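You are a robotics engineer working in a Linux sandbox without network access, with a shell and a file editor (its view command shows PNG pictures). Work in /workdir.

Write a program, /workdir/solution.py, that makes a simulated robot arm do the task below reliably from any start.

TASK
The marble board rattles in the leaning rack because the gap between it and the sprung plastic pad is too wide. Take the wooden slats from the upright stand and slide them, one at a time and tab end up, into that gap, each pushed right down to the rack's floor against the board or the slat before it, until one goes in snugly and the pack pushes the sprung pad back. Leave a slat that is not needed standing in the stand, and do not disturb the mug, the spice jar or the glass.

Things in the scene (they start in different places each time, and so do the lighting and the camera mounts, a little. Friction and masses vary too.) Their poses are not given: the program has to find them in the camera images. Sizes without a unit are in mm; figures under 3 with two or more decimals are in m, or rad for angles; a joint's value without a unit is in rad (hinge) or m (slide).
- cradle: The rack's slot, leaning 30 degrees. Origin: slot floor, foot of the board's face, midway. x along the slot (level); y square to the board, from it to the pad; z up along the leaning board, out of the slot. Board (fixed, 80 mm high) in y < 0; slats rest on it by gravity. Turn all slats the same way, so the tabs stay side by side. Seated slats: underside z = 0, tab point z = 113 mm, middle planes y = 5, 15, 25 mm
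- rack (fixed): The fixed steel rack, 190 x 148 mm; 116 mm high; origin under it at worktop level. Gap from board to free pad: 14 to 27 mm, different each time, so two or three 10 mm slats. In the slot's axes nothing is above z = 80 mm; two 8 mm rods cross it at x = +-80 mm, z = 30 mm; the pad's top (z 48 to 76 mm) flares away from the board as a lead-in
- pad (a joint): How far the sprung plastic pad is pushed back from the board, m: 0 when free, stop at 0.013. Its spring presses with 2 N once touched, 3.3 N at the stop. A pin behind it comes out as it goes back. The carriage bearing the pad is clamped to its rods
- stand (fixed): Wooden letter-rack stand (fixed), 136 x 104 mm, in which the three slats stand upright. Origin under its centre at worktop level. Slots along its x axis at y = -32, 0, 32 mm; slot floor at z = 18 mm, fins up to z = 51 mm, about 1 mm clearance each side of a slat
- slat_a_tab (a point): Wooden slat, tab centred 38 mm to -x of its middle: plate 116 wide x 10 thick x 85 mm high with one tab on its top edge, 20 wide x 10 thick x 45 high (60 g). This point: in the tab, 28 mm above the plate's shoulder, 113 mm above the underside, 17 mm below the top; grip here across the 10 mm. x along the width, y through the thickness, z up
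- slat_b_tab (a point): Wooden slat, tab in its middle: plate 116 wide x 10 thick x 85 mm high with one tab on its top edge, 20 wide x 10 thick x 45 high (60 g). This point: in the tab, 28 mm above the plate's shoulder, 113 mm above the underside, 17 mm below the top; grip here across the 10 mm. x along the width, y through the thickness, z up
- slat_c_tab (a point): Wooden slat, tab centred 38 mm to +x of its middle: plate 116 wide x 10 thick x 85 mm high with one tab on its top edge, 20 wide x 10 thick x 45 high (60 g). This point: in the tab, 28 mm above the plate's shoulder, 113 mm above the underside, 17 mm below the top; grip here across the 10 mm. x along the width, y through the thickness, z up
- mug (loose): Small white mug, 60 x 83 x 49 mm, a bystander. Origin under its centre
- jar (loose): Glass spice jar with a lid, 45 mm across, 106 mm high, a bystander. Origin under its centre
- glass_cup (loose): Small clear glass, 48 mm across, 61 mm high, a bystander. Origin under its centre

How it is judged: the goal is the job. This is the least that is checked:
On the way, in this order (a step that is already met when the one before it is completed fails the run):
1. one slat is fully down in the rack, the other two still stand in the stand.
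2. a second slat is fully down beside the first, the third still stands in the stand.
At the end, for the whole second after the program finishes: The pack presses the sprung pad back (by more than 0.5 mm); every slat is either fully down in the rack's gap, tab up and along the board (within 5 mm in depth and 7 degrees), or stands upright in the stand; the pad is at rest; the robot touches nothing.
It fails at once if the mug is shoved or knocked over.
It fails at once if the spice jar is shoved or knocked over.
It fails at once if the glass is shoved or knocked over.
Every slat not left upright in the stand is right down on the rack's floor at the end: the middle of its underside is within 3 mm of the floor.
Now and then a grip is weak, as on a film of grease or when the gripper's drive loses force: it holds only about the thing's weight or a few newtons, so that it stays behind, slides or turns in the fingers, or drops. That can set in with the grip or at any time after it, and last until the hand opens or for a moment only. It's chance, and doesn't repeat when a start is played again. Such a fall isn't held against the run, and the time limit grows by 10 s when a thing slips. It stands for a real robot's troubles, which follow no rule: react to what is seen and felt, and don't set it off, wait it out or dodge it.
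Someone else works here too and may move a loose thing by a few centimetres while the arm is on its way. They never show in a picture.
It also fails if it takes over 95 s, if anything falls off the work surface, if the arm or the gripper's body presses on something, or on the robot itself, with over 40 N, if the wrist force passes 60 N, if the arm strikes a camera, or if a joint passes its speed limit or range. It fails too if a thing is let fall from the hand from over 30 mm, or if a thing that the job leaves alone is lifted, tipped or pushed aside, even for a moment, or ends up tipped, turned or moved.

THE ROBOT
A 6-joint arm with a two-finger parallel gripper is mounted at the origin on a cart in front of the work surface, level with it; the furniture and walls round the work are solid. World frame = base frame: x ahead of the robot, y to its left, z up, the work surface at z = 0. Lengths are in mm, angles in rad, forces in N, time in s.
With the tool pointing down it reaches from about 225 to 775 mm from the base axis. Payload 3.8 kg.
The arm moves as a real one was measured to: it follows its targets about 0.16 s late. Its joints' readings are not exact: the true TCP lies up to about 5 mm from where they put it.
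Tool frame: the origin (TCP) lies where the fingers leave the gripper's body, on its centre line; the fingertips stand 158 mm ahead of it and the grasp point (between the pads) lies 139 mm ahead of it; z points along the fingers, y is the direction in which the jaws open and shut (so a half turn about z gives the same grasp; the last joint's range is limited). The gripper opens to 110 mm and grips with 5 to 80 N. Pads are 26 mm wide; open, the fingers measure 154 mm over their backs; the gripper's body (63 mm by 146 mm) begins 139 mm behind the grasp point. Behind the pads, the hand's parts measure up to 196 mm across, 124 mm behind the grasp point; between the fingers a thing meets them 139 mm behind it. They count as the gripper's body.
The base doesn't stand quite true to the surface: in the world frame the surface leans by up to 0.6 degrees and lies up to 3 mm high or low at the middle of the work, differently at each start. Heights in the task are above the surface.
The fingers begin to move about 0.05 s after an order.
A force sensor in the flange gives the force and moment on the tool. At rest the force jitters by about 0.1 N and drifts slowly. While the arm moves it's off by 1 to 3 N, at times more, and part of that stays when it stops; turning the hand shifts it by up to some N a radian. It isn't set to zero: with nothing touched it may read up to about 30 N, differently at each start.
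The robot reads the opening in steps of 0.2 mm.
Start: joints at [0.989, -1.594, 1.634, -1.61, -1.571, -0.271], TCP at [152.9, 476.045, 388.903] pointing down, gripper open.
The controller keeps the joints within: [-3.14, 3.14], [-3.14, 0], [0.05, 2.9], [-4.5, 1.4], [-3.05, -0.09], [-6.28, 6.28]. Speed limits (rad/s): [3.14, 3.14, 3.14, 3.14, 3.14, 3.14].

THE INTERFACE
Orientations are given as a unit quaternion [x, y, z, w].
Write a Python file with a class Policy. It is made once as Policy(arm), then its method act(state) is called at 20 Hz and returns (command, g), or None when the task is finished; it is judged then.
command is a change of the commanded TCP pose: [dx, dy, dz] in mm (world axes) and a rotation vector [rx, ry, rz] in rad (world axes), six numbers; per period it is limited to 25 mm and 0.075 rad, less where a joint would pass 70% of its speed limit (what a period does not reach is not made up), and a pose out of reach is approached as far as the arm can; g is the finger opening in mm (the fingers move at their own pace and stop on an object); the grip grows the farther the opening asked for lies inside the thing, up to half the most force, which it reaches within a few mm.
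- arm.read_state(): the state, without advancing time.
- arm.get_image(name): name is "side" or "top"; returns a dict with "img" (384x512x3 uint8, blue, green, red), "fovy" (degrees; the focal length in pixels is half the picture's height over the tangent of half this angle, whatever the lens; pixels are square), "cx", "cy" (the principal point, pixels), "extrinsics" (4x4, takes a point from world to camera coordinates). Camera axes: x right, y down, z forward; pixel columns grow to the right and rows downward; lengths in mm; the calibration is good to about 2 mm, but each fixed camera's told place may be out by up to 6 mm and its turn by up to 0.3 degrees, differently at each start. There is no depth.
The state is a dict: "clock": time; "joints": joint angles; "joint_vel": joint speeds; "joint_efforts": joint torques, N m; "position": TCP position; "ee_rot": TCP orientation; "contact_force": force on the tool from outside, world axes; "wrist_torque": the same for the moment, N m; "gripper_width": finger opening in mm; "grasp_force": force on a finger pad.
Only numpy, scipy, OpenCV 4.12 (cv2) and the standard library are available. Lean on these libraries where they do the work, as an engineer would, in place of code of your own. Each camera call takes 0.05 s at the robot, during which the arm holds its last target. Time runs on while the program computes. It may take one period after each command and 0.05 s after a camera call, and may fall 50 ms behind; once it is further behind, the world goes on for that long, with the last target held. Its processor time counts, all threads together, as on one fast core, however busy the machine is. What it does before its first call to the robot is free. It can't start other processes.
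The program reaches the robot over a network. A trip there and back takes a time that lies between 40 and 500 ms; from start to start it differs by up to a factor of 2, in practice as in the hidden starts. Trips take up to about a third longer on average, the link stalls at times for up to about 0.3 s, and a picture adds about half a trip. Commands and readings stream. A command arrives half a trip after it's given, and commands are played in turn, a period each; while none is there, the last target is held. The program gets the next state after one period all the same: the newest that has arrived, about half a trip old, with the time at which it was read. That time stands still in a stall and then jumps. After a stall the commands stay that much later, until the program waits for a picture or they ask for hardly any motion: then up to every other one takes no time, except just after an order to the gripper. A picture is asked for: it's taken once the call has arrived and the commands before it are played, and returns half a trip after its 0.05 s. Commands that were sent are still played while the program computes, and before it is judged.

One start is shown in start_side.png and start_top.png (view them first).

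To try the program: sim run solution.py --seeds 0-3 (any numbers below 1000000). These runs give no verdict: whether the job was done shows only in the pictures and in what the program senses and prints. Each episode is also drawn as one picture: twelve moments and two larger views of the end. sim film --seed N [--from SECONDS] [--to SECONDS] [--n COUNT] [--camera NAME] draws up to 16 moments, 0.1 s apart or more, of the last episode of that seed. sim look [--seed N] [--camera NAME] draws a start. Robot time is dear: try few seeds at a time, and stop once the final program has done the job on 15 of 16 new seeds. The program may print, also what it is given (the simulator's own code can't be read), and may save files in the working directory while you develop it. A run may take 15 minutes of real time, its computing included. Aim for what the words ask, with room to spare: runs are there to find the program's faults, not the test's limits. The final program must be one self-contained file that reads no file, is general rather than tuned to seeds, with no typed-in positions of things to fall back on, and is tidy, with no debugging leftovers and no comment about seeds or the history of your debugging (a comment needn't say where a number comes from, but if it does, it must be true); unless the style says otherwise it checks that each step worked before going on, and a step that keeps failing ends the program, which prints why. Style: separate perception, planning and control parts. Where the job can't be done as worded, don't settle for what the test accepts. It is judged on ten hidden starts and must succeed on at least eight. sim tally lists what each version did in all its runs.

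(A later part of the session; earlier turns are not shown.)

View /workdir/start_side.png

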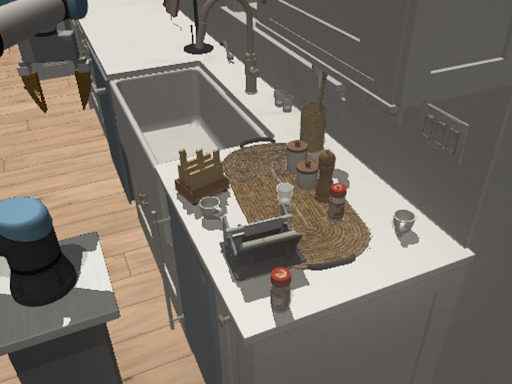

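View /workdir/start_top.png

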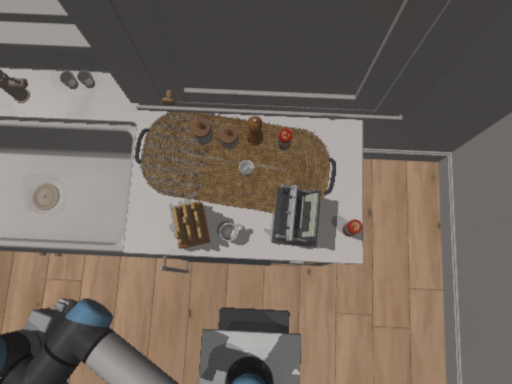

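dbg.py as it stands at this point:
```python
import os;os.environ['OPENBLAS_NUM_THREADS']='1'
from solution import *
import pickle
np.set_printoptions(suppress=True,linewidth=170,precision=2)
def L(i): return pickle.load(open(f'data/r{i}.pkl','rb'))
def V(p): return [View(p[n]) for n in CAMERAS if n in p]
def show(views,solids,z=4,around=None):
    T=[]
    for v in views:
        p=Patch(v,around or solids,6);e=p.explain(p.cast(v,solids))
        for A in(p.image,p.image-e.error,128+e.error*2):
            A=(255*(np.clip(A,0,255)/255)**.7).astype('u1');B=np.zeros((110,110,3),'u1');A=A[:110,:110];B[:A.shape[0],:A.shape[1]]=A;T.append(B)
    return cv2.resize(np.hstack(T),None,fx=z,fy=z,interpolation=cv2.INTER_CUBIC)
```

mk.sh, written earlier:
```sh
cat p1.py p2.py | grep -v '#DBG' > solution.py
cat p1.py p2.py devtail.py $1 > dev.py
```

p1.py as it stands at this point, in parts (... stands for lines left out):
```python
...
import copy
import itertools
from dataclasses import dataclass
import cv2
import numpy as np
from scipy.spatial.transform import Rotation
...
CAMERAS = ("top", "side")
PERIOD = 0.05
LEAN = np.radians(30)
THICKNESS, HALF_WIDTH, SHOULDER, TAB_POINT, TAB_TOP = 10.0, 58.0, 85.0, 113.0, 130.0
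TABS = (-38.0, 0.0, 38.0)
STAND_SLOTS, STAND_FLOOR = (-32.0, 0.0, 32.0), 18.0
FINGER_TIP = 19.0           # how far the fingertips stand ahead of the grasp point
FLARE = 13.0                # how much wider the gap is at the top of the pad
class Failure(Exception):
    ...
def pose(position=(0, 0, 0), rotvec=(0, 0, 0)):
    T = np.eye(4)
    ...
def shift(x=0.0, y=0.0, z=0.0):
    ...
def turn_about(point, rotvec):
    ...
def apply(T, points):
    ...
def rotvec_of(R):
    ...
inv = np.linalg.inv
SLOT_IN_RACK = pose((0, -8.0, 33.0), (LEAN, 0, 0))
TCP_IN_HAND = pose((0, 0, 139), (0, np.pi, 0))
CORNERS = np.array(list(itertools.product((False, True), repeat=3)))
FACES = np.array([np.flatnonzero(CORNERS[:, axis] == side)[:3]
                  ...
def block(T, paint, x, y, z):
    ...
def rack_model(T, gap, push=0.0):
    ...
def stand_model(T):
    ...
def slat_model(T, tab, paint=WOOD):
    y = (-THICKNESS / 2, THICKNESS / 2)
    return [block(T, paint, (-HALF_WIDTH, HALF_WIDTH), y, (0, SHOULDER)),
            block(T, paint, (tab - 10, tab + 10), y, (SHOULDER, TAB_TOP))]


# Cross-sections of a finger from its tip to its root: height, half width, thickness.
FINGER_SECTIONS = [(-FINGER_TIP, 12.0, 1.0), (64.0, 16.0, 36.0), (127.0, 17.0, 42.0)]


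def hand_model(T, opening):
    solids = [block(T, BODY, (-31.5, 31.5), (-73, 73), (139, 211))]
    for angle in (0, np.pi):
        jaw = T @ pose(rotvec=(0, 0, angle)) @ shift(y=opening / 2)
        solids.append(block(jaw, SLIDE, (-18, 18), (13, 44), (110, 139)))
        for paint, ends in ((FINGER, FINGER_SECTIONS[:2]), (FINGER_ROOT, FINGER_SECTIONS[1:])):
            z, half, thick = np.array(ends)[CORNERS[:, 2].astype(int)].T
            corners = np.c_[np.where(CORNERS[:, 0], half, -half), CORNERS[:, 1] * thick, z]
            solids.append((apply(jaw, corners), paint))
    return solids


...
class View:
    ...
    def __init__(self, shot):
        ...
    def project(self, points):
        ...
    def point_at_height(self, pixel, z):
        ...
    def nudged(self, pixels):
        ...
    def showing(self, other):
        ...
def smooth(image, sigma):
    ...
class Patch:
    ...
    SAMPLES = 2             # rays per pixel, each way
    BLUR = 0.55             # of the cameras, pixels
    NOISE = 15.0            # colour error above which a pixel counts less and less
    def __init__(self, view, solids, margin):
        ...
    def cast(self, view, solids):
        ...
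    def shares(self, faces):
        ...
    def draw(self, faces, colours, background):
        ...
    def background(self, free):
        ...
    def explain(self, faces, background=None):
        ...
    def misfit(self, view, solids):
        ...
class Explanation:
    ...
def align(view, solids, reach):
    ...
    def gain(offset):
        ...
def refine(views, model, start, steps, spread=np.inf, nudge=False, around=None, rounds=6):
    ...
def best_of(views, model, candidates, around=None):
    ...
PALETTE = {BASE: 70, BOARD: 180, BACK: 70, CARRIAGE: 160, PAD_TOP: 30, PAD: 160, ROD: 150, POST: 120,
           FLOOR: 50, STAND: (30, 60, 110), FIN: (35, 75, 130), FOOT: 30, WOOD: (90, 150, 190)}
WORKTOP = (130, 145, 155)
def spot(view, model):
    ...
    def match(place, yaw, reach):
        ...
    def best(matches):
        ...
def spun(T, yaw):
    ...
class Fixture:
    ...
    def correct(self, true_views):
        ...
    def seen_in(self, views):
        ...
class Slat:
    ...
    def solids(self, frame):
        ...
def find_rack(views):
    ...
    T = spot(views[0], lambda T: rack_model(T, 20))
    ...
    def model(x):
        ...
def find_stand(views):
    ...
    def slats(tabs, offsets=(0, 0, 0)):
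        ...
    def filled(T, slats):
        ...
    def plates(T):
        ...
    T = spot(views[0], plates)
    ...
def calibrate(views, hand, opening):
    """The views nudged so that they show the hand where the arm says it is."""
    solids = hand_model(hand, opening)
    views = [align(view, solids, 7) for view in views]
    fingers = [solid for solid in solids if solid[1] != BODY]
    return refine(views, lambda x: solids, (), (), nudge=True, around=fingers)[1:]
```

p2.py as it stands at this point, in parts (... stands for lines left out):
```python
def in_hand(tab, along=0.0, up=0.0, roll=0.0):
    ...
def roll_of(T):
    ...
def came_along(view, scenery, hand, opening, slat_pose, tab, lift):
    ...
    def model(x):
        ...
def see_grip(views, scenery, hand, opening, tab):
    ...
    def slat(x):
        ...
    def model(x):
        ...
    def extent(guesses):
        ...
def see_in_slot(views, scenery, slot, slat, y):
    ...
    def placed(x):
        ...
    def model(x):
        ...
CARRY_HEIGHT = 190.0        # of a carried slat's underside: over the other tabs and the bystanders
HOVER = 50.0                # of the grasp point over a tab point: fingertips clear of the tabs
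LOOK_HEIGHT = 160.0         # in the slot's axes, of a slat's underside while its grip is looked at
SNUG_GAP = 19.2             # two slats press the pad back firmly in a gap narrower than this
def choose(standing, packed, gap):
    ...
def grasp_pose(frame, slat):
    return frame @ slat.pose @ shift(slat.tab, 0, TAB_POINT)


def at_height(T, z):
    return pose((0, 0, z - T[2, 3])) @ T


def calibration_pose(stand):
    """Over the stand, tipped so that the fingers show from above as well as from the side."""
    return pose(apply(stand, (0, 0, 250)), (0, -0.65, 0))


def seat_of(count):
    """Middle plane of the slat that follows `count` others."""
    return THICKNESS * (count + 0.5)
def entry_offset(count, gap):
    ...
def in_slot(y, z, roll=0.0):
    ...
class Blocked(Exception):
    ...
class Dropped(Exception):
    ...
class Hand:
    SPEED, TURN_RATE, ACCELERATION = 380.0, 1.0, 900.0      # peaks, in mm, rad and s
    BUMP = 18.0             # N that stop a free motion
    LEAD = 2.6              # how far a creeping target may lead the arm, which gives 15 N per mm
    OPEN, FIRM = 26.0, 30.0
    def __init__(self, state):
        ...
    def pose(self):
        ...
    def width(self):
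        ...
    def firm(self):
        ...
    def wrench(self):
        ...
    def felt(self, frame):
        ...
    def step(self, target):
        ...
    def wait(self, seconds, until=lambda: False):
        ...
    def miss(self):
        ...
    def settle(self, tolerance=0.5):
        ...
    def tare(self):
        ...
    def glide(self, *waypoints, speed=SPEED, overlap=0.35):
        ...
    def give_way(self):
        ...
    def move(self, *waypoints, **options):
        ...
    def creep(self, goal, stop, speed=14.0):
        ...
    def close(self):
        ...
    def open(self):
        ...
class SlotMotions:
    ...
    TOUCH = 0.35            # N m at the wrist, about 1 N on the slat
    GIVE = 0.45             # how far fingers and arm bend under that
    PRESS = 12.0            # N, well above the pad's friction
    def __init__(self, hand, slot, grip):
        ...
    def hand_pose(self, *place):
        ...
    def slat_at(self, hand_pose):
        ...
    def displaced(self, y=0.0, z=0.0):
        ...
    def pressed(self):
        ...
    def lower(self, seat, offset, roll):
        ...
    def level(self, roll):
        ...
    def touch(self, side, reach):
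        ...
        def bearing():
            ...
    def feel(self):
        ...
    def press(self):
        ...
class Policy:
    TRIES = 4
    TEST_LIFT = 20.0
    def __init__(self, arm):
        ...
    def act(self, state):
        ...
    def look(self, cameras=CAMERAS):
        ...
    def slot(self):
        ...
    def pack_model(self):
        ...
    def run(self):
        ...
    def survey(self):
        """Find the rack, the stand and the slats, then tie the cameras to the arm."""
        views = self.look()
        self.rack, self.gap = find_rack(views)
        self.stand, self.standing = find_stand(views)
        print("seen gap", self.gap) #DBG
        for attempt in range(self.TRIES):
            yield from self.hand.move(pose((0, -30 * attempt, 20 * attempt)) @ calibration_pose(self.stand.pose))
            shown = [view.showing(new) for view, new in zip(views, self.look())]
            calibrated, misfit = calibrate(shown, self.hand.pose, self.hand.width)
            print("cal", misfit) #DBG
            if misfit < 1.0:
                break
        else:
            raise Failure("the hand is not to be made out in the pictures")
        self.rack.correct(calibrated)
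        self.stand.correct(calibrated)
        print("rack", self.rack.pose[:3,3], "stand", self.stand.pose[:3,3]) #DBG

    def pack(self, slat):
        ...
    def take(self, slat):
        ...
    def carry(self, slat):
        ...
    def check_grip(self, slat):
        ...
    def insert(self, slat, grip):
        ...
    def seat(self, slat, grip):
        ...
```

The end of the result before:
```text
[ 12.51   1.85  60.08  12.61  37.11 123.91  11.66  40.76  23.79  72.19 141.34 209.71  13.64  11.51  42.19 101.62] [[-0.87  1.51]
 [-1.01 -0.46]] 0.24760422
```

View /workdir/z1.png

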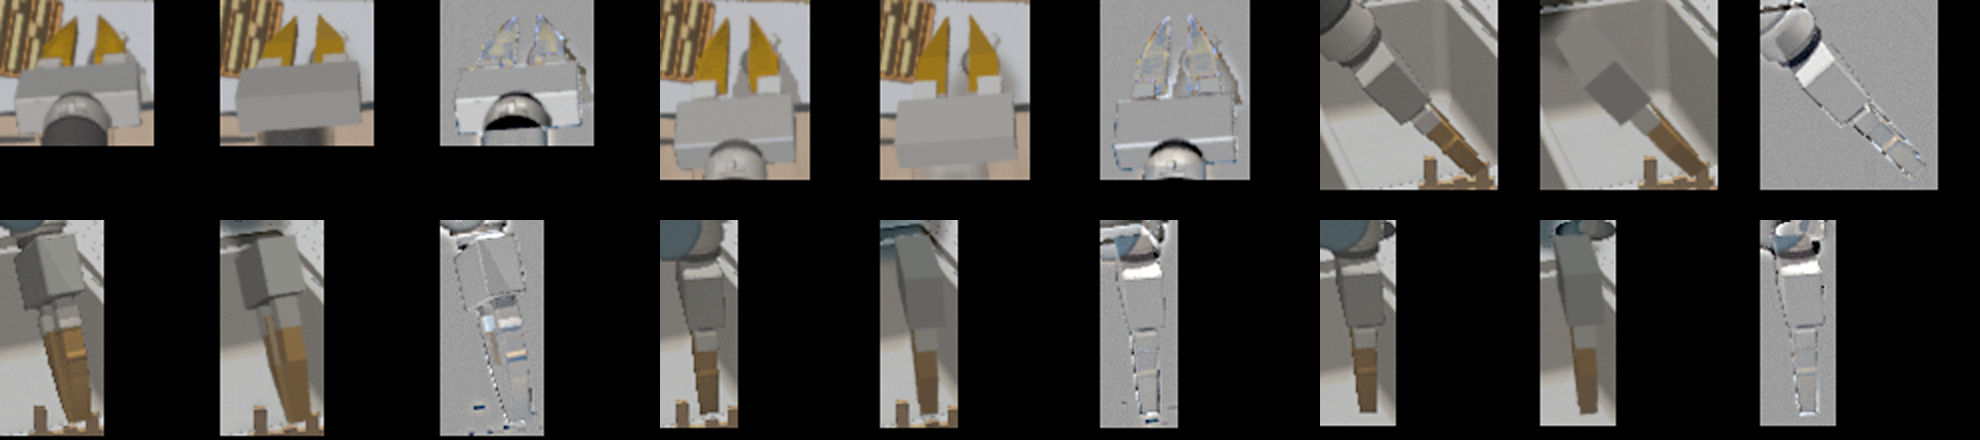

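```bash
cd /workdir; python3 - <<'E'
s=open('p1.py').read()
s=s.replace("[(-FINGER_TIP, 12.0, 1.0), (64.0, 16.0, 36.0), (127.0, 17.0, 42.0)]","[(-FINGER_TIP, 12.5, 1.8), (60.0, 12.5, 37.0), (124.0, 12.0, 41.0)]")
s=s.replace("(-31.5, 31.5), (-73, 73), (139, 211)","(-24, 24), (-72, 72), (141, 210)").replace("(-18, 18), (13, 44), (110, 139)","(-13.6, 13.6), (11.5, 42), (101.5, 141)")
s=s.replace("""    views = [align(view, solids, 7) for view in views]
    fingers = [solid for solid in solids if solid[1] != BODY]
""","""    fingers = [solid for solid in solids if solid[1] != BODY]
    views = [align(view, fingers, 7) for view in views]
""")
open('p1.py','w').write(s)
s=open('p2.py').read()
s=s.replace('''def calibration_pose(stand):
    """Over the stand, tipped so that the fingers show from above as well as from the side."""
    return pose(apply(stand, (0, 0, 250)), (0, -0.65, 0))''','''def calibration_pose(stand, rack):
    """Between the two, tipped so that the fingers show from above as well as from the side."""
    return pose(0.65 * stand[:3, 3] + 0.35 * rack[:3, 3] + [0, 0, 260], (0, -0.75, 0))''')
s=s.replace("""            yield from self.hand.move(pose((0, -30 * attempt, 20 * attempt)) @ calibration_pose(self.stand.pose))""","""            aside = shift(0, -30 * attempt, 20 * attempt)
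            yield from self.hand.move(aside @ calibration_pose(self.stand.pose, self.rack.pose))""")
open('p2.py','w').write(s)
E
sh mk.sh; sim run dev.py --seeds 2,15
```

```text
seed 2: ran (48.61 s, 0.89 s of it while the program computed)
  peaks (forces smoothed over 0.04 s; joint_speed as a share of its limit): {'wrist_N': 27.67, 'joint_speed': 0.36}
  printed:
      0.0 id 55237
      0.0 seen gap 20.19
      3.8 cal 0.2
      3.8 rack [ 512.1  -115.53   -2.57] stand [499.65 242.25  -4.54]
      7.5 grip 7.85 40.0 [-0.77 -0.18  0.15 -0.02  0.01  0.01]
     11.5 held [-0.09 -0.17  3.88] 0.11 0.25 40.0
     22.4 felt [7.92 7.76] 40.0
     23.7 press True [0.51 7.24 0.62] [-6.09  1.59 22.71  0.7   1.74 -0.02] 40.01
     25.2 inspect [2.8  5.   2.36] -1.03
     25.2 Slat 1 is down, with 7.8 mm of play.
     29.8 grip 7.85 40.0 [-0.14 -0.12 -0.03  0.01  0.   -0.  ]
     33.9 held [-0.28 -0.3   3.76] -0.48 0.25 40.0
     44.0 felt [14.47 -0.49] 40.0
     45.3 press True [ 0.55 13.71  0.69] [-8.76  2.13 27.28  0.69  2.59 -0.08] 40.01
     46.9 inspect [ 0.61 15.    1.4 ] -0.18
     46.9 Slat 2 is down, with 0.0 mm of play.
     46.9 Done: 2 slats press the pad back in a gap of 17.8 mm.
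seed 15: ran (70.12 s, 1.72 s of it while the program computed)
  peaks (forces smoothed over 0.04 s; joint_speed as a share of its limit): {'wrist_N': 26.72, 'joint_speed': 0.38}
  printed:
      0.0 id 367714
      0.0 seen gap 21.72
      4.6 cal 0.26
      4.6 rack [537.16 -81.18  -4.82] stand [496.96 206.77  -5.45]
      8.3 grip 7.85 40.0 [-0.29  0.69  0.59  0.06 -0.    0.  ]
     12.3 held [-0.32  0.45  2.11] 1.06 0.27 40.0
     23.9 felt [8.06 9.61] 40.0
     25.3 press True [1.22 7.64 0.84] [ 1.38  1.75 23.06  0.77 -0.13 -0.03] 40.02
     26.8 inspect [0.81 5.   1.65] 0.07
     26.8 Slat 1 is down, with 9.6 mm of play.
     30.9 grip 7.85 40.0 [0.05 0.06 0.31 0.04 0.   0.  ]
     34.5 held [-0.69  0.59  1.19] 0.61 0.3 40.0
     44.7 felt [14.91 -0.44] 40.0
     46.1 press True [ 0.72 14.29  0.01] [-5.58  1.52 27.45  0.67  2.16 -0.03] 40.02
     47.6 inspect [ 0.33 15.    1.12] -0.06
     47.6 Slat 2 is down, with 0.0 mm of play.
     51.9 grip 7.85 40.0 [-0.38 -0.36  0.25  0.03  0.01 -0.01]
     55.6 held [-0.85  0.58  1.82] 0.41 0.3 40.0
     65.5 felt [24.44 -0.5 ] 40.0
     66.8 press True [ 0.96 23.97  0.37] [-2.02 -0.36 20.64  0.47  0.82 -0.07] 40.02
     68.3 inspect [ 1.13 25.    1.35] -0.96
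     68.3 Slat 3 is down, with 0.0 mm of play.
     68.3 Done: 3 slats press the pad back in a gap of 19.6 mm.
seed 2 drawn, picture: /workdir/pics/film_22_2.png
seed 15 drawn, picture: /workdir/pics/film_22_15.png
2 run
```

View /workdir/pics/film_22_15.png

```bash
cd /workdir; cat > tr.py <<'E'
from dbg import *
import sys
log,pics=L(sys.argv[1]);a,b=float(sys.argv[2]),float(sys.argv[3]);z=None;n=int(sys.argv[4]) if len(sys.argv)>4 else 1
for st,T,g in log[::n]:
    if a<=st['clock']<=b:
        h=Hand(st)
        if z is None: z=h.wrench();T0=T
        print('%.2f'%st['clock'],'cmd',(inv(T0)@T)[:3,3],'pos',(inv(T0)@h.pose)[:3,3],((h.wrench()-z)@T0[:3,:3]).ravel(),g,round(h.width,1),round(st['grasp_force'],1))
E
python3 tr.py 367714 14.5 25.5 2; echo;  python3 tr.py 367714 36 46.2 3
```

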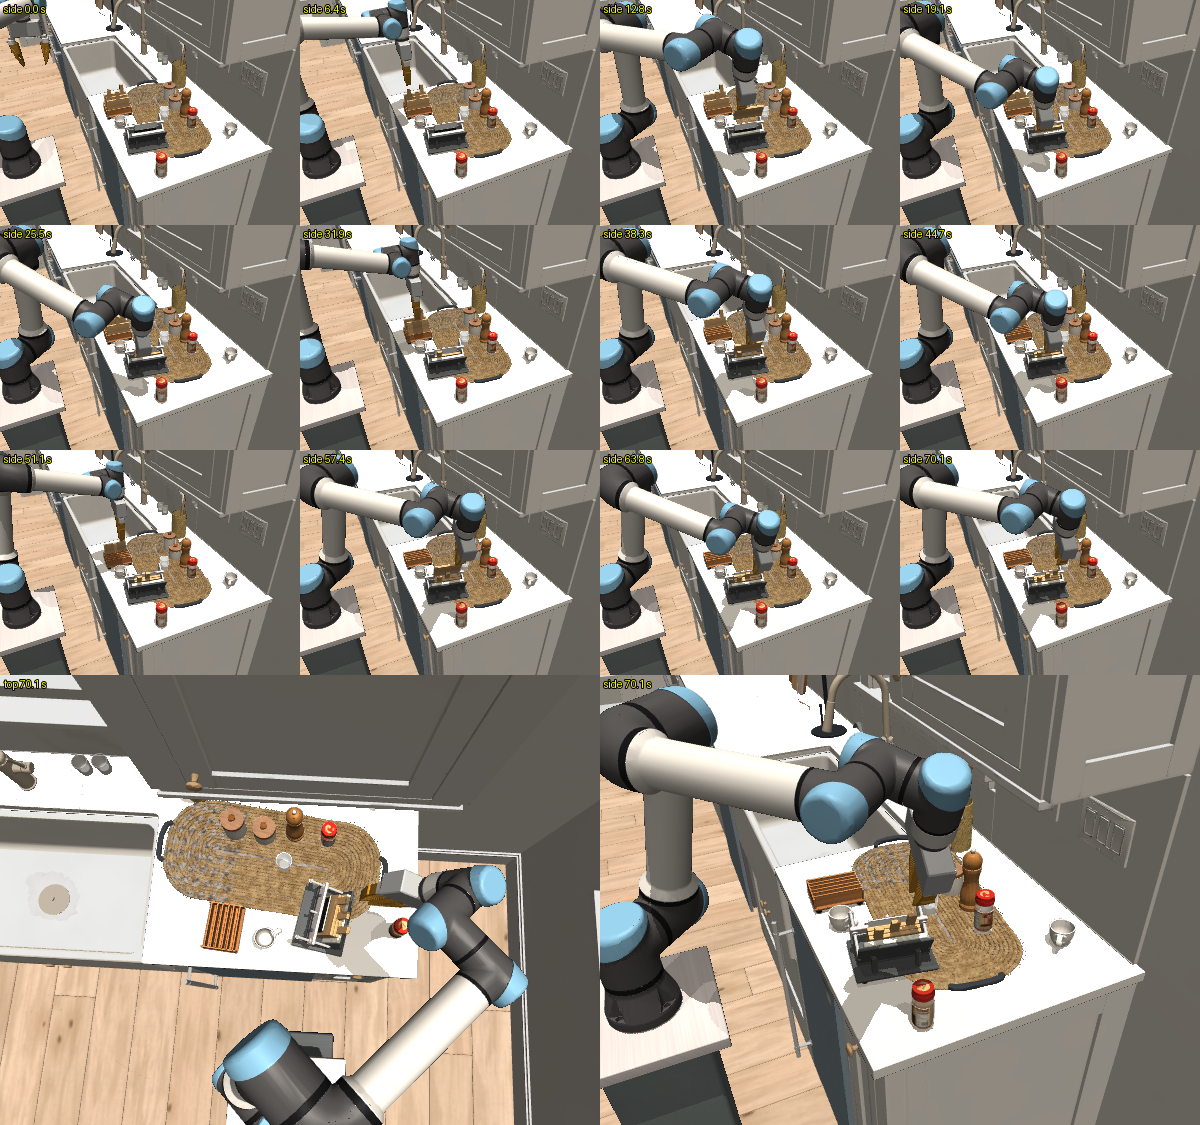

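```text
14.51 cmd [ 0. -0.  0.] pos [-0.02 -0.03  2.6 ] [0. 0. 0. 0. 0. 0.] 0.0 7.9 40.0
14.61 cmd [ 0.    0.   -0.72] pos [-0.02 -0.05  1.88] [-0.14 -0.08 -0.07 -0.   -0.01 -0.01] 0.0 7.9 40.0
14.71 cmd [ 0.    0.   -1.79] pos [-0.04 -0.03  0.81] [-0.33  0.16  0.03  0.    0.   -0.  ] 0.0 7.9 40.0
14.81 cmd [ 0.   -0.   -2.55] pos [-0.04 -0.03  0.05] [ 0.43  0.09  0.45 -0.01  0.03  0.01] 0.0 7.9 40.0
14.90 cmd [ 0.    0.   -3.27] pos [-0.03 -0.03 -0.67] [-0.13 -0.3   0.28 -0.    0.02  0.01] 0.0 7.9 40.0
15.02 cmd [ 0.    0.   -4.33] pos [-0.04 -0.03 -1.73] [ 0.46 -0.28  0.78  0.    0.02  0.02] 0.0 7.9 40.0
15.10 cmd [ 0.    0.   -4.95] pos [-0.03 -0.03 -2.35] [ 0.62  0.03  0.53 -0.    0.02  0.01] 0.0 7.9 40.0
15.21 cmd [ 0.   -0.   -5.32] pos [-0.02 -0.03 -3.22] [ 0.63 -0.53  0.22  0.01  0.01  0.01] 0.0 7.9 40.0
15.31 cmd [ 0.   -0.   -6.02] pos [-0.03 -0.04 -4.14] [ 0.35 -0.02  0.4  -0.01  0.01  0.01] 0.0 7.9 40.0
15.42 cmd [ 0.   -0.   -7.42] pos [-0.04 -0.03 -4.89] [ 0.93 -0.03  0.46 -0.01  0.04  0.01] 0.0 7.9 40.0
15.51 cmd [ 0.   -0.   -7.86] pos [-0.02 -0.03 -5.26] [ 0.35  0.31  0.45 -0.01  0.03  0.01] 0.0 7.9 40.0
15.61 cmd [ 0.   -0.   -8.32] pos [-0.02 -0.03 -6.07] [0.29 0.24 0.57 0.   0.03 0.02] 0.0 7.9 40.0
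15.72 cmd [-0.   -0.   -9.02] pos [-0.04 -0.02 -7.15] [ 0.76 -0.21  0.37  0.    0.03  0.03] 0.0 7.9 40.0
15.81 cmd [  0.    -0.   -10.39] pos [-0.04 -0.03 -7.79] [ 0.59 -0.39  0.1   0.01  0.02  0.02] 0.0 7.9 40.0
15.90 cmd [  0.    0.  -10.8] pos [-0.03 -0.03 -8.2 ] [ 0.53 -0.45 -0.03  0.02  0.02  0.03] 0.0 7.9 40.0
16.02 cmd [  0.    -0.   -11.75] pos [-0.02 -0.04 -9.15] [ 0.14 -0.55  0.81 -0.01  0.02  0.  ] 0.0 7.9 40.0
16.12 cmd [  0.     0.   -12.73] pos [ -0.05  -0.03 -10.13] [ 0.36  0.01  0.2  -0.    0.03  0.01] 0.0 7.9 40.0
16.22 cmd [  0.    -0.   -13.46] pos [ -0.03  -0.03 -10.86] [ 0.49  0.31 -0.05 -0.    0.02  0.01] 0.0 7.9 40.0
16.31 cmd [  0.    -0.   -14.28] pos [ -0.03  -0.03 -11.68] [ 0.49  0.07 -0.08 -0.    0.03  0.02] 0.0 7.9 40.0
16.42 cmd [  0.     0.   -15.21] pos [ -0.03  -0.03 -12.61] [-0.02  0.18 -0.11 -0.    0.   -0.  ] 0.0 7.9 40.0
16.51 cmd [  0.    0.  -15.9] pos [ -0.03  -0.03 -13.3 ] [-0.37 -0.18  0.21  0.01  0.01  0.01] 0.0 7.9 40.0
16.61 cmd [  0.     0.   -16.78] pos [ -0.03  -0.03 -14.18] [-0.08 -0.61  0.21  0.01  0.02  0.01] 0.0 7.9 40.0
16.71 cmd [  0.     0.   -17.32] pos [ -0.04  -0.04 -15.02] [ 0.22  0.05  0.96 -0.01  0.04  0.01] 0.0 7.9 40.0
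16.82 cmd [ -0.    -0.01 -17.49] pos [ -0.03  -0.03 -15.89] [ 0.64 -0.1   1.3  -0.01  0.04  0.02] 0.0 7.9 40.0
16.89 cmd [  0.    -0.1  -18.84] pos [ -0.04  -0.03 -16.54] [ 0.82 -0.55  0.34 -0.01  0.04  0.03] 0.0 7.9 40.0
17.01 cmd [  0.    -0.28 -21.46] pos [ -0.04  -0.03 -17.15] [ 0.49 -0.06  0.8  -0.01  0.04  0.02] 0.0 7.9 40.0
17.12 cmd [  0.    -0.54 -25.18] pos [ -0.02  -0.07 -17.73] [ 0.79 -0.29  0.79 -0.    0.03  0.01] 0.0 7.9 40.0
17.20 cmd [  0.    -0.85 -29.78] pos [ -0.01  -0.14 -18.83] [ 0.24  0.04  0.01 -0.    0.03  0.02] 0.0 7.9 40.0
17.31 cmd [  0.    -1.2  -34.97] pos [ -0.    -0.32 -21.41] [-0.11 -0.72 -0.4   0.01  0.01  0.02] 0.0 7.9 40.0
17.41 cmd [  0.    -1.58 -40.43] pos [ -0.    -0.56 -24.9 ] [-0.19 -0.66  0.97  0.    0.03  0.02] 0.0 7.9 40.0
17.52 cmd [  0.    -1.94 -45.82] pos [  0.    -0.89 -29.66] [ 0.42 -0.96 -0.09 -0.01  0.02  0.01] 0.0 7.9 40.0
17.61 cmd [  0.    -2.28 -50.8 ] pos [  0.    -1.21 -34.26] [-0.12  0.29  0.52 -0.01  0.01 -0.01] 0.0 7.9 40.0
17.72 cmd [  0.    -2.57 -55.08] pos [ -0.01  -1.6  -40.02] [-0.03 -0.14  0.15 -0.    0.03  0.02] 0.0 7.9 40.0
17.79 cmd [  0.    -2.8  -58.38] pos [ -0.01  -1.87 -44.  ] [ 0.03  0.24 -0.04  0.    0.01  0.  ] 0.0 7.9 40.0
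17.92 cmd [  0.    -2.94 -60.5 ] pos [ -0.03  -2.27 -50.21] [ 0.15 -0.5   1.07 -0.    0.03  0.01] 0.0 7.9 40.0
18.02 cmd [  0.    -3.   -61.31] pos [ -0.04  -2.55 -54.45] [ 0.23  0.56  0.93  0.11  0.03 -0.01] 0.0 7.9 40.0
18.12 cmd [  0.    -3.   -61.32] pos [ -0.02  -2.67 -57.75] [ 0.16  1.26  1.35  0.41  0.03 -0.02] 0.0 7.9 40.0
18.20 cmd [  0.   -3.  -62.1] pos [ -0.04  -2.75 -59.67] [ 0.2   0.93  0.65  0.54  0.02 -0.03] 0.0 7.9 40.0
18.32 cmd [  0.   -3.  -63.5] pos [ -0.04  -2.79 -60.96] [ 0.49  1.34  1.15  0.62  0.03 -0.02] 0.0 7.9 40.0
18.40 cmd [  0.    -3.   -63.91] pos [ -0.02  -2.81 -61.31] [ 0.49  1.2   0.71  0.68  0.03 -0.01] 0.0 7.9 40.0
18.51 cmd [  0.    -3.   -64.77] pos [  0.    -2.82 -62.17] [ 0.62  1.48  1.08  0.69  0.01 -0.02] 0.0 7.9 40.0
18.62 cmd [  0.    -3.   -65.84] pos [ -0.01  -2.81 -63.24] [ 0.03  1.76  0.39  0.69 -0.   -0.02] 0.0 7.9 40.0
18.71 cmd [  0.   -3.  -66.5] pos [ -0.01  -2.82 -63.9 ] [ 0.65  1.45  0.54  0.71 -0.   -0.02] 0.0 7.9 40.0
18.82 cmd [  0.    -3.   -67.47] pos [ -0.01  -2.81 -64.87] [ 0.41  1.99  0.22  0.71  0.01 -0.02] 0.0 7.9 40.0
18.92 cmd [  0.    -3.   -68.35] pos [ -0.01  -2.81 -65.75] [-0.46  1.52  0.6   0.71 -0.   -0.02] 0.0 7.9 40.0
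19.02 cmd [  0.    -3.   -69.18] pos [ -0.01  -2.8  -66.58] [ 0.19  1.34  0.55  0.73 -0.   -0.03] 0.0 7.9 40.0
19.12 cmd [  0.    -3.   -70.07] pos [ -0.01  -2.8  -67.47] [-0.22  1.94  0.03  0.74 -0.01 -0.03] 0.0 7.9 40.0
19.20 cmd [  0.    -3.   -70.78] pos [ -0.01  -2.8  -68.18] [ 0.15  1.43  0.7   0.75  0.01 -0.02] 0.0 7.9 40.0
19.31 cmd [  0.    -3.   -71.71] pos [ -0.01  -2.8  -69.11] [-0.4   1.64  0.31  0.76 -0.02 -0.03] 0.0 7.9 40.0
19.42 cmd [  0.    -3.   -72.64] pos [ -0.01  -2.8  -70.04] [-0.03  2.18  0.5   0.75 -0.02 -0.04] 0.0 7.9 40.0
19.51 cmd [  0.    -3.   -73.41] pos [ -0.01  -2.79 -70.81] [ 0.7   2.16  0.65  0.76 -0.   -0.03] 0.0 7.9 40.0
19.62 cmd [  0.    -3.   -74.35] pos [ -0.01  -2.79 -71.75] [ 0.02  2.01  0.71  0.77 -0.01 -0.03] 0.0 7.9 40.0
19.72 cmd [  0.    -3.   -75.19] pos [ -0.01  -2.79 -72.59] [ 0.41  2.18  0.67  0.77  0.01 -0.03] 0.0 7.9 40.0
19.81 cmd [  0.    -3.   -75.97] pos [ -0.01  -2.79 -73.37] [ 0.25  1.88  0.65  0.79 -0.01 -0.03] 0.0 7.9 40.0
19.91 cmd [  0.    -3.   -76.79] pos [ -0.    -2.78 -74.19] [ 0.28  2.07  0.62  0.8  -0.01 -0.02] 0.0 7.9 40.0
20.01 cmd [  0.    -3.   -77.68] pos [ -0.01  -2.78 -75.08] [ 0.56  1.48  0.92  0.81 -0.   -0.02] 0.0 7.9 40.0
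20.10 cmd [ -0.    -3.   -78.44] pos [ -0.01  -2.78 -75.84] [ 0.46  2.37 -0.11  0.8  -0.01 -0.03] 0.0 7.9 40.0
20.22 cmd [  0.    -3.   -79.42] pos [ -0.01  -2.78 -76.82] [ 0.59  2.05  0.43  0.82 -0.01 -0.03] 0.0 7.9 40.0
20.32 cmd [  0.    -3.   -80.26] pos [ -0.01  -2.77 -77.66] [ 0.83  2.44  0.29  0.82 -0.01 -0.03] 0.0 7.9 40.0
20.40 cmd [  0.    -3.   -80.97] pos [ -0.    -2.77 -78.37] [ 1.18  2.15  0.11  0.82  0.01 -0.03] 0.0 7.9 40.0
20.50 cmd [  0.    -3.   -81.82] pos [ -0.    -2.77 -79.22] [ 1.09  1.81  1.09  0.83  0.02 -0.01] 0.0 7.9 40.0
20.62 cmd [  0.    -3.   -82.32] pos [ -0.01  -2.77 -80.17] [ 0.77  1.48  1.14  0.86  0.01 -0.01] 0.0 7.9 40.0
20.72 cmd [ -0.52  -3.   -82.76] pos [ -0.    -2.76 -80.96] [ 0.34  1.58  1.49  0.85  0.02 -0.01] 0.0 7.9 40.0
20.82 cmd [ -2.08  -3.   -84.07] pos [ -0.02  -2.76 -81.8 ] [ 0.94  1.55  1.17  0.85  0.01 -0.  ] 0.0 7.9 40.0
20.91 cmd [ -2.08  -2.5  -84.07] pos [ -0.04  -2.81 -82.2 ] [ 0.77  1.52  1.17  0.86  0.01 -0.01] 0.0 8.0 40.0
21.02 cmd [ -2.08  -1.   -84.07] pos [ -0.81  -2.8  -83.09] [ 0.32  1.57  0.76  0.82 -0.02 -0.02] 0.0 8.0 40.0
21.10 cmd [ -2.08  -1.   -84.07] pos [ -1.62  -2.77 -83.73] [ 0.38  0.84 -0.13  0.61  0.06 -0.02] 0.0 8.0 40.0
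21.22 cmd [ -2.08  -1.   -84.07] pos [ -2.02  -2.09 -84.03] [ 1.05 -0.21  0.2  -0.02  0.09 -0.  ] 0.0 7.9 40.0
21.31 cmd [ -2.08  -1.5  -84.07] pos [ -2.08  -1.45 -84.07] [ 0.92  0.02  0.59  0.    0.11 -0.  ] 0.0 7.9 40.0
21.42 cmd [ -2.08  -2.5  -84.07] pos [ -2.11  -1.14 -84.09] [ 0.92 -0.49  0.75 -0.    0.1   0.  ] 0.0 7.9 40.0
21.51 cmd [ -2.08  -3.5  -84.07] pos [ -2.12  -1.12 -84.1 ] [ 0.8  -0.11  0.92  0.    0.1  -0.  ] 0.0 7.9 40.0
21.60 cmd [ -2.08  -4.14 -84.07] pos [ -2.12  -1.54 -84.09] [ 1.12 -0.45  0.18  0.    0.09 -0.  ] 0.0 7.9 40.0
21.71 cmd [ -2.08  -4.08 -84.07] pos [ -2.11  -2.41 -84.11] [ 0.42  0.56  0.82  0.37  0.08 -0.02] 0.0 7.9 40.0
21.80 cmd [ -2.08  -3.08 -84.07] pos [ -2.08  -3.01 -84.15] [ 0.6   2.16  0.28  1.04  0.05 -0.03] 0.0 8.0 40.0
21.88 cmd [ -2.08  -2.08 -84.07] pos [ -2.06  -3.47 -84.16] [ 0.26  3.65  0.58  1.38  0.04 -0.05] 0.0 8.0 40.0
22.01 cmd [ -2.08  -1.08 -84.07] pos [ -2.07  -3.46 -84.23] [ 0.44  2.59 -0.21  1.15 -0.01 -0.04] 0.0 8.0 40.0
22.12 cmd [ -2.08  -0.22 -84.07] pos [ -2.1   -2.82 -84.21] [ 0.11  1.12  0.4   0.68  0.03 -0.03] 0.0 8.0 40.0
22.21 cmd [ -2.08   0.44 -84.07] pos [ -2.12  -2.16 -84.15] [ 0.21 -0.84  0.97 -0.02  0.07 -0.02] 0.0 7.9 40.0
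22.31 cmd [ -2.08   1.32 -84.07] pos [ -2.12  -1.28 -84.12] [ 0.46 -0.12  0.5   0.    0.07 -0.  ] 0.0 7.9 40.0
22.42 cmd [ -2.08   2.21 -84.07] pos [ -2.12  -0.39 -84.12] [ 1.02 -0.58  0.39  0.    0.07 -0.01] 0.0 7.9 40.0
22.52 cmd [ -2.08   2.98 -84.07] pos [ -2.12   0.38 -84.11] [ 0.94  0.34  0.82 -0.02  0.09 -0.02] 0.0 7.9 40.0
22.61 cmd [ -2.08   3.77 -84.07] pos [ -2.12   1.17 -84.12] [ 0.69 -0.15  0.02 -0.02  0.07 -0.02] 0.0 7.9 40.0
22.72 cmd [ -2.08   4.67 -84.07] pos [ -2.12   2.07 -84.11] [ 0.14 -0.66  0.25 -0.    0.06 -0.02] 0.0 7.9 40.0
22.82 cmd [ -2.08   5.48 -84.07] pos [ -2.12   2.88 -84.11] [ 0.41  0.16  0.06 -0.    0.06 -0.03] 0.0 7.9 40.0
22.92 cmd [ -2.08   6.31 -84.07] pos [ -2.12   3.72 -84.11] [ 0.43 -0.05  0.52 -0.01  0.08 -0.02] 0.0 7.9 40.0
23.01 cmd [ -2.08   7.08 -84.07] pos [ -2.11   4.48 -84.11] [ 0.38  0.23  0.29 -0.    0.06 -0.02] 0.0 7.9 40.0
23.11 cmd [ -2.08   7.89 -84.07] pos [ -2.11   5.29 -84.11] [ 0.43 -0.09  0.15 -0.01  0.07 -0.01] 0.0 7.9 40.0
23.22 cmd [ -2.08   8.73 -84.07] pos [ -2.12   6.19 -84.11] [ 0.08  0.15  0.2   0.01  0.07 -0.01] 0.0 7.9 40.0
23.32 cmd [ -2.08   9.59 -84.07] pos [ -2.12   6.99 -84.11] [ 0.05 -0.13  0.06 -0.    0.06 -0.02] 0.0 7.9 40.0
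23.42 cmd [ -2.08  10.36 -84.07] pos [ -2.12   7.79 -84.12] [-0.4  -0.46 -0.33  0.01  0.04 -0.01] 0.0 7.9 40.0
23.52 cmd [ -2.08   8.43 -84.07] pos [ -2.13   8.46 -84.07] [ 0.22 -2.5  -0.59 -0.82  0.01 -0.11] 0.0 7.9 40.0
23.57 cmd [ -2.08   3.86 -84.07] pos [ -2.14   8.79 -84.07] [ 0.76 -2.89 -0.43 -0.88 -0.01 -0.11] 0.0 7.9 40.0
23.57 cmd [ -2.08  -0.49 -84.07] pos [ -2.14   8.79 -84.07] [ 0.76 -2.89 -0.43 -0.88 -0.01 -0.11] 0.0 7.9 40.0
23.80 cmd [ -2.08  -1.94 -84.07] pos [ -2.15   8.69 -84.05] [ 0.49 -2.56 -0.2  -0.87  0.03 -0.11] 0.0 7.9 40.0
23.91 cmd [ -2.08  -1.94 -84.67] pos [ -2.12   8.23 -84.05] [ 0.36 -0.96 -0.23 -0.3   0.09 -0.07] 0.0 7.9 40.0
24.01 cmd [ -2.08  -1.94 -85.27] pos [ -2.1    6.25 -84.08] [-0.14  0.63 -0.4   0.05  0.06 -0.02] 0.0 7.9 40.0
24.12 cmd [ -2.08  -1.94 -85.87] pos [ -2.11   2.23 -84.11] [ 0.73  0.3  -0.26 -0.04  0.07 -0.03] 0.0 7.9 40.0
24.21 cmd [ -2.08  -1.94 -86.47] pos [ -2.12  -0.35 -84.14] [ 0.22 -0.51  0.55 -0.06  0.06 -0.02] 0.0 7.9 40.0
24.30 cmd [ -2.08  -1.94 -86.99] pos [ -2.11  -1.45 -84.39] [-0.2   0.14  0.06 -0.03  0.05 -0.04] 0.0 7.9 40.0
24.42 cmd [ -2.08  -1.94 -87.54] pos [ -2.12  -1.84 -84.96] [-0.65  0.34 -0.14 -0.03  0.05 -0.05] 0.0 7.9 40.0
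24.51 cmd [ -2.08  -1.94 -88.07] pos [ -2.12  -1.91 -85.49] [-0.19  0.08 -0.34 -0.    0.04 -0.03] 0.0 7.9 40.0
24.61 cmd [ -2.08  -1.94 -88.62] pos [ -2.12  -1.95 -86.06] [-0.03 -0.58 -0.08  0.    0.05 -0.02] 0.0 7.9 40.0
24.72 cmd [ -2.08  -1.94 -89.22] pos [ -2.12  -1.96 -86.68] [ 0.71 -0.2  -0.66  0.    0.05 -0.02] 0.0 7.9 40.0
24.81 cmd [ -2.08  -1.94 -89.76] pos [ -2.12  -1.97 -87.16] [ 0.81 -0.21 -0.38 -0.    0.05 -0.02] 0.0 7.9 40.0
24.91 cmd [ -2.08  -1.94 -90.23] pos [ -2.06  -1.97 -87.63] [ 0.46  0.14  3.42  0.17  0.08 -0.03] 0.0 7.9 40.0
25.02 cmd [ -2.08  -1.94 -90.44] pos [ -1.77  -2.   -87.84] [ 1.48  0.93  8.46  0.4  -0.09 -0.03] 0.0 7.9 40.0
25.11 cmd [ -2.08  -1.94 -89.87] pos [ -1.5   -2.05 -88.02] [ 1.71  1.26 13.11  0.56 -0.19 -0.03] 0.0 7.9 40.0
25.19 cmd [ -2.08  -1.94 -87.94] pos [ -1.28  -2.09 -88.18] [ 1.58  2.18 17.18  0.66 -0.24 -0.03] 0.0 7.9 40.0
25.31 cmd [ -2.08  -1.94 -87.94] pos [ -1.03  -2.17 -88.37] [ 1.29  1.57 22.9   0.78 -0.13 -0.02] 26.0 8.0 40.0
25.41 cmd [ -2.08  -1.94 -87.94] pos [ -1.04  -2.23 -88.33] [ 0.86  1.54 19.41  0.56 -0.17 -0.02] 26.0 8.0 40.0

36.06 cmd [ 0. -0.  0.] pos [-0.1   1.3   2.27] [0. 0. 0. 0. 0. 0.] 0.0 7.9 40.0
36.20 cmd [ 0. -0.  0.] pos [-0.06  0.21  0.36] [-0.56  0.51  1.52  0.02  0.   -0.01] 0.0 7.9 40.0
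36.20 cmd [ 0. -0.  0.] pos [-0.06  0.21  0.36] [-0.56  0.51  1.52  0.02  0.   -0.01] 0.0 7.9 40.0
36.51 cmd [ 0.  -0.  -2.1] pos [-0.02 -0.02 -0.02] [-0.47  0.42  1.91  0.02  0.02 -0.01] 0.0 7.9 40.0
36.66 cmd [ 0.   -0.   -2.65] pos [-0.02 -0.02 -0.05] [-0.54  0.55  2.23  0.01  0.03 -0.01] 0.0 7.9 40.0
36.80 cmd [ 0.   -0.   -3.56] pos [-0.01 -0.03 -0.96] [-0.97  0.38  1.87  0.01  0.01 -0.01] 0.0 7.9 40.0
36.94 cmd [ 0.   -0.   -4.87] pos [-0.03 -0.01 -2.27] [-0.12  0.14  2.44  0.02  0.01 -0.01] 0.0 7.9 40.0
37.11 cmd [ 0.   -0.   -5.93] pos [-0.02 -0.02 -3.33] [-0.31  0.73  2.26  0.02  0.03 -0.01] 0.0 7.9 40.0
37.26 cmd [ 0.   -0.   -7.18] pos [-0.03 -0.02 -4.58] [ 0.34  0.16  1.96  0.02  0.03 -0.  ] 0.0 7.9 40.0
37.40 cmd [ 0. -0. -8.] pos [-0.02 -0.02 -5.57] [ 0.41  0.3   1.88  0.03  0.03 -0.01] 0.0 7.9 40.0
37.54 cmd [-0.  -0.  -8.7] pos [-0.02 -0.02 -6.71] [ 0.42  0.26  1.7   0.02  0.03 -0.01] 0.0 7.9 40.0
37.69 cmd [  0.    -0.   -10.27] pos [-0.03 -0.01 -7.67] [ 0.95 -0.2   2.09  0.04  0.04  0.02] 0.0 7.9 40.0
37.86 cmd [  0.  -0. -11.] pos [-0.   -0.02 -9.  ] [ 0.34 -0.43  2.42  0.03  0.05  0.02] 0.0 7.9 40.0
38.00 cmd [ -0.   -0.  -12.4] pos [ -0.02  -0.01 -10.22] [ 0.97 -0.29  2.29  0.03  0.04  0.03] 0.0 7.9 40.0
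38.14 cmd [  0.    -0.   -13.55] pos [ -0.02  -0.03 -10.95] [ 0.9  -0.31  2.38  0.04  0.05  0.03] 0.0 7.9 40.0
38.30 cmd [ -0.    -0.   -15.05] pos [ -0.02  -0.02 -12.45] [ 0.21 -0.23  1.86  0.03  0.03  0.01] 0.0 7.9 40.0
38.46 cmd [  0.    -0.   -16.35] pos [ -0.02  -0.02 -13.75] [ 0.02 -0.08  2.03  0.03  0.02  0.01] 0.0 7.9 40.0
38.60 cmd [ -0.    -0.   -17.65] pos [ -0.03  -0.02 -15.05] [-0.49  0.39  1.69  0.02  0.01 -0.02] 0.0 7.9 40.0
38.75 cmd [ -0.    -0.   -18.96] pos [ -0.03  -0.02 -16.36] [-0.23  0.37  1.87  0.02  0.01 -0.01] 0.0 7.9 40.0
38.91 cmd [ -0.  -0. -20.] pos [ -0.02  -0.02 -17.7 ] [-0.29  0.33  1.02  0.03 -0.   -0.  ] 0.0 7.9 40.0
39.05 cmd [ -0.    -0.01 -20.17] pos [ -0.02  -0.03 -18.94] [0.94 0.28 1.55 0.04 0.02 0.01] 0.0 7.9 40.0
39.21 cmd [  0.    -0.18 -22.68] pos [ -0.03  -0.01 -19.85] [ 0.23  0.58  1.8   0.01  0.03 -0.01] 0.0 7.9 40.0
39.35 cmd [ -0.    -0.54 -27.86] pos [ -0.    -0.05 -20.41] [ 0.03  0.09  1.54  0.02  0.02 -0.  ] 0.0 7.9 40.0
39.51 cmd [  0.    -1.02 -35.  ] pos [  0.01  -0.24 -23.14] [ 0.6   0.59  2.43  0.02  0.04 -0.  ] 0.0 7.9 40.0
39.66 cmd [  0.    -1.58 -43.11] pos [  0.01  -0.6  -28.24] [ 0.13 -0.72  2.    0.04  0.03  0.01] 0.0 7.9 40.0
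39.81 cmd [  0.    -2.12 -51.06] pos [  0.01  -1.09 -35.21] [ 0.03 -0.33  3.13 -0.39  0.01 -0.04] 0.0 7.9 40.0
39.95 cmd [  0.    -2.57 -57.76] pos [  0.07  -1.94 -42.45] [-0.24 -3.1   2.49 -1.07  0.04 -0.06] 0.0 8.0 40.0
40.10 cmd [  0.    -2.88 -62.28] pos [ -0.02  -2.46 -50.38] [ 0.24 -2.52  2.17 -0.98  0.03 -0.02] 0.0 8.0 40.0
40.25 cmd [  0.    -3.   -63.99] pos [ -0.04  -2.89 -57.01] [-0.34 -1.54  1.61 -0.97  0.02 -0.03] 0.0 8.0 40.0
40.40 cmd [  0.    -3.   -64.15] pos [ -0.05  -3.18 -61.55] [ 0.15 -2.74  2.52 -0.94  0.02 -0.03] 0.0 8.0 40.0
40.55 cmd [  0.    -3.   -66.09] pos [ -0.06  -3.31 -63.49] [-0.2  -3.06  2.41 -0.93  0.01 -0.02] 0.0 8.0 40.0
40.71 cmd [  0.  -3. -67.] pos [ -0.02  -3.36 -64.4 ] [ 0.25 -2.32  2.34 -0.93  0.03 -0.04] 0.0 8.0 40.0
40.83 cmd [ -0.    -3.   -68.22] pos [ -0.04  -3.36 -65.62] [-0.11 -2.32  2.91 -0.93  0.02 -0.03] 0.0 8.0 40.0
41.01 cmd [  0.    -3.   -69.59] pos [ -0.03  -3.36 -66.99] [ 0.81 -2.02  2.21 -0.94  0.03 -0.03] 0.0 8.0 40.0
41.16 cmd [ -0.    -3.   -70.81] pos [ -0.04  -3.35 -68.21] [ 0.51 -2.28  2.07 -0.92  0.02 -0.03] 0.0 8.0 40.0
41.31 cmd [  0.    -3.   -72.03] pos [ -0.04  -3.35 -69.43] [ 0.28 -2.29  2.47 -0.92  0.02 -0.03] 0.0 8.0 40.0
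41.46 cmd [ -0.    -3.   -73.07] pos [ -0.03  -3.35 -70.47] [ 0.35 -2.13  2.48 -0.93  0.02 -0.05] 0.0 8.0 40.0
41.61 cmd [ -0.    -3.   -74.34] pos [ -0.04  -3.35 -71.74] [ 0.22 -1.37  2.37 -0.94  0.01 -0.04] 0.0 8.0 40.0
41.75 cmd [ -0.   -3.  -75.4] pos [ -0.04  -3.35 -72.8 ] [ 0.06 -1.82  2.33 -0.92  0.02 -0.05] 0.0 8.0 40.0
41.90 cmd [ -0.    -3.   -76.59] pos [ -0.03  -3.36 -73.99] [ 0.24 -2.18  2.24 -0.92  0.01 -0.05] 0.0 8.0 40.0
42.06 cmd [  0.    -3.   -77.82] pos [ -0.04  -3.35 -75.22] [-0.25 -1.95  1.7  -0.91 -0.01 -0.04] 0.0 8.0 40.0
42.20 cmd [ -0.    -3.   -78.94] pos [ -0.04  -3.34 -76.34] [-0.05 -2.44  2.23 -0.9  -0.   -0.05] 0.0 8.0 40.0
42.36 cmd [  0.    -3.   -80.17] pos [ -0.03  -3.35 -77.57] [-0.05 -2.46  2.29 -0.91  0.   -0.05] 0.0 8.0 40.0
42.50 cmd [ -0.   -3.  -81.3] pos [ -0.03  -3.35 -78.7 ] [-0.1  -2.26  1.93 -0.91 -0.   -0.05] 0.0 8.0 40.0
42.65 cmd [ -0.   -3.  -82.5] pos [ -0.04  -3.35 -79.9 ] [-0.52 -1.4   2.56 -0.92 -0.   -0.08] 0.0 8.0 40.0
42.76 cmd [  0.    -3.   -83.34] pos [ -0.03  -3.35 -80.74] [-0.07 -2.08  2.41 -0.92  0.01 -0.07] 0.0 8.0 40.0
42.95 cmd [ -0.    -3.   -84.85] pos [ -0.04  -3.35 -82.25] [ 0.27 -1.85  2.08 -0.92 -0.   -0.06] 0.0 8.0 40.0
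43.10 cmd [ -0.  -3. -85.] pos [ -0.03  -3.34 -83.31] [ 0.02 -2.24  1.95 -0.91  0.01 -0.06] 0.0 8.0 40.0
43.25 cmd [ -1.19  -3.   -85.6 ] pos [ -0.04  -3.34 -84.47] [-0.01 -1.66  2.31 -0.91  0.01 -0.05] 0.0 8.0 40.0
43.40 cmd [ -1.19  -4.   -85.6 ] pos [ -0.14  -3.4  -84.9 ] [ 0.26 -2.6   2.8  -0.89 -0.03 -0.05] 0.0 8.0 40.0
43.55 cmd [ -1.19  -5.5  -85.6 ] pos [ -0.91  -3.35 -85.36] [ 0.2  -2.35  2.11 -0.88 -0.06 -0.07] 0.0 8.0 40.0
43.68 cmd [ -1.19  -6.65 -85.6 ] pos [ -1.16  -4.05 -85.49] [ 0.03 -1.78  1.97 -0.86 -0.04 -0.08] 0.0 7.9 40.0
43.86 cmd [ -1.19  -8.02 -85.6 ] pos [ -1.21  -5.42 -85.6 ] [-0.08  0.75  1.73  0.21  0.04 -0.03] 0.0 7.9 40.0
44.00 cmd [ -1.19  -6.52 -85.6 ] pos [ -1.18  -6.28 -85.65] [ 0.29  2.91  0.98  1.07  0.01 -0.08] 0.0 8.0 40.0
44.15 cmd [ -1.19  -5.02 -85.6 ] pos [ -1.16  -6.98 -85.69] [ 0.48  3.75  1.7   1.56  0.03 -0.06] 0.0 8.0 40.0
44.30 cmd [ -1.19  -3.71 -85.6 ] pos [ -1.2   -6.31 -85.73] [-0.11  2.35  0.46  0.89 -0.02 -0.07] 0.0 8.0 40.0
44.46 cmd [ -1.19  -2.55 -85.6 ] pos [ -1.23  -5.15 -85.65] [-0.12 -0.04  1.22 -0.19  0.03 -0.04] 0.0 7.9 40.0
44.60 cmd [ -1.19  -5.09 -85.6 ] pos [ -1.25  -4.23 -85.6 ] [ 0.18 -2.21  0.86 -0.87 -0.02 -0.07] 0.0 7.9 40.0
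44.74 cmd [ -1.19  -5.09 -86.2 ] pos [ -1.25  -3.48 -85.58] [ 0.47 -2.12  0.8  -0.83  0.   -0.07] 0.0 7.9 40.0
44.90 cmd [ -1.19  -5.09 -87.1 ] pos [ -1.24  -4.85 -85.58] [ 0.87 -2.41  1.54 -0.8   0.07 -0.06] 0.0 7.9 40.0
45.05 cmd [ -1.19  -5.09 -88.  ] pos [ -1.22  -5.1  -86.14] [ 0.7  -1.14  1.72 -0.18  0.04 -0.02] 0.0 7.9 40.0
45.20 cmd [ -1.19  -5.09 -88.9 ] pos [ -1.22  -5.13 -86.98] [ 0.38 -0.88  1.12 -0.07  0.04 -0.01] 0.0 7.9 40.0
45.33 cmd [ -1.19  -5.09 -89.8 ] pos [ -1.22  -5.14 -87.77] [ 0.06 -0.67  1.21 -0.08  0.04 -0.02] 0.0 7.9 40.0
45.49 cmd [ -1.19  -5.09 -90.7 ] pos [ -1.22  -5.14 -88.71] [ 0.04 -0.64  1.46 -0.09  0.03 -0.02] 0.0 7.9 40.0
45.65 cmd [ -1.19  -5.09 -91.6 ] pos [ -1.2   -5.16 -89.64] [ 0.82 -0.06  3.96 -0.04 -0.01 -0.03] 0.0 7.9 40.0
45.80 cmd [ -1.19  -5.09 -92.5 ] pos [ -0.85  -5.19 -90.1 ] [ 0.13 -0.04 10.99  0.18  0.1  -0.04] 0.0 7.9 40.0
45.96 cmd [ -1.19  -5.09 -90.89] pos [ -0.74  -5.31 -90.38] [-3.78  0.91 21.2   0.55  1.34 -0.04] 0.0 7.9 40.0
46.10 cmd [ -1.19  -5.09 -90.27] pos [ -0.65  -5.44 -90.6 ] [-6.14  2.04 28.97  0.69  2.16 -0.04] 26.0 8.0 40.0
```

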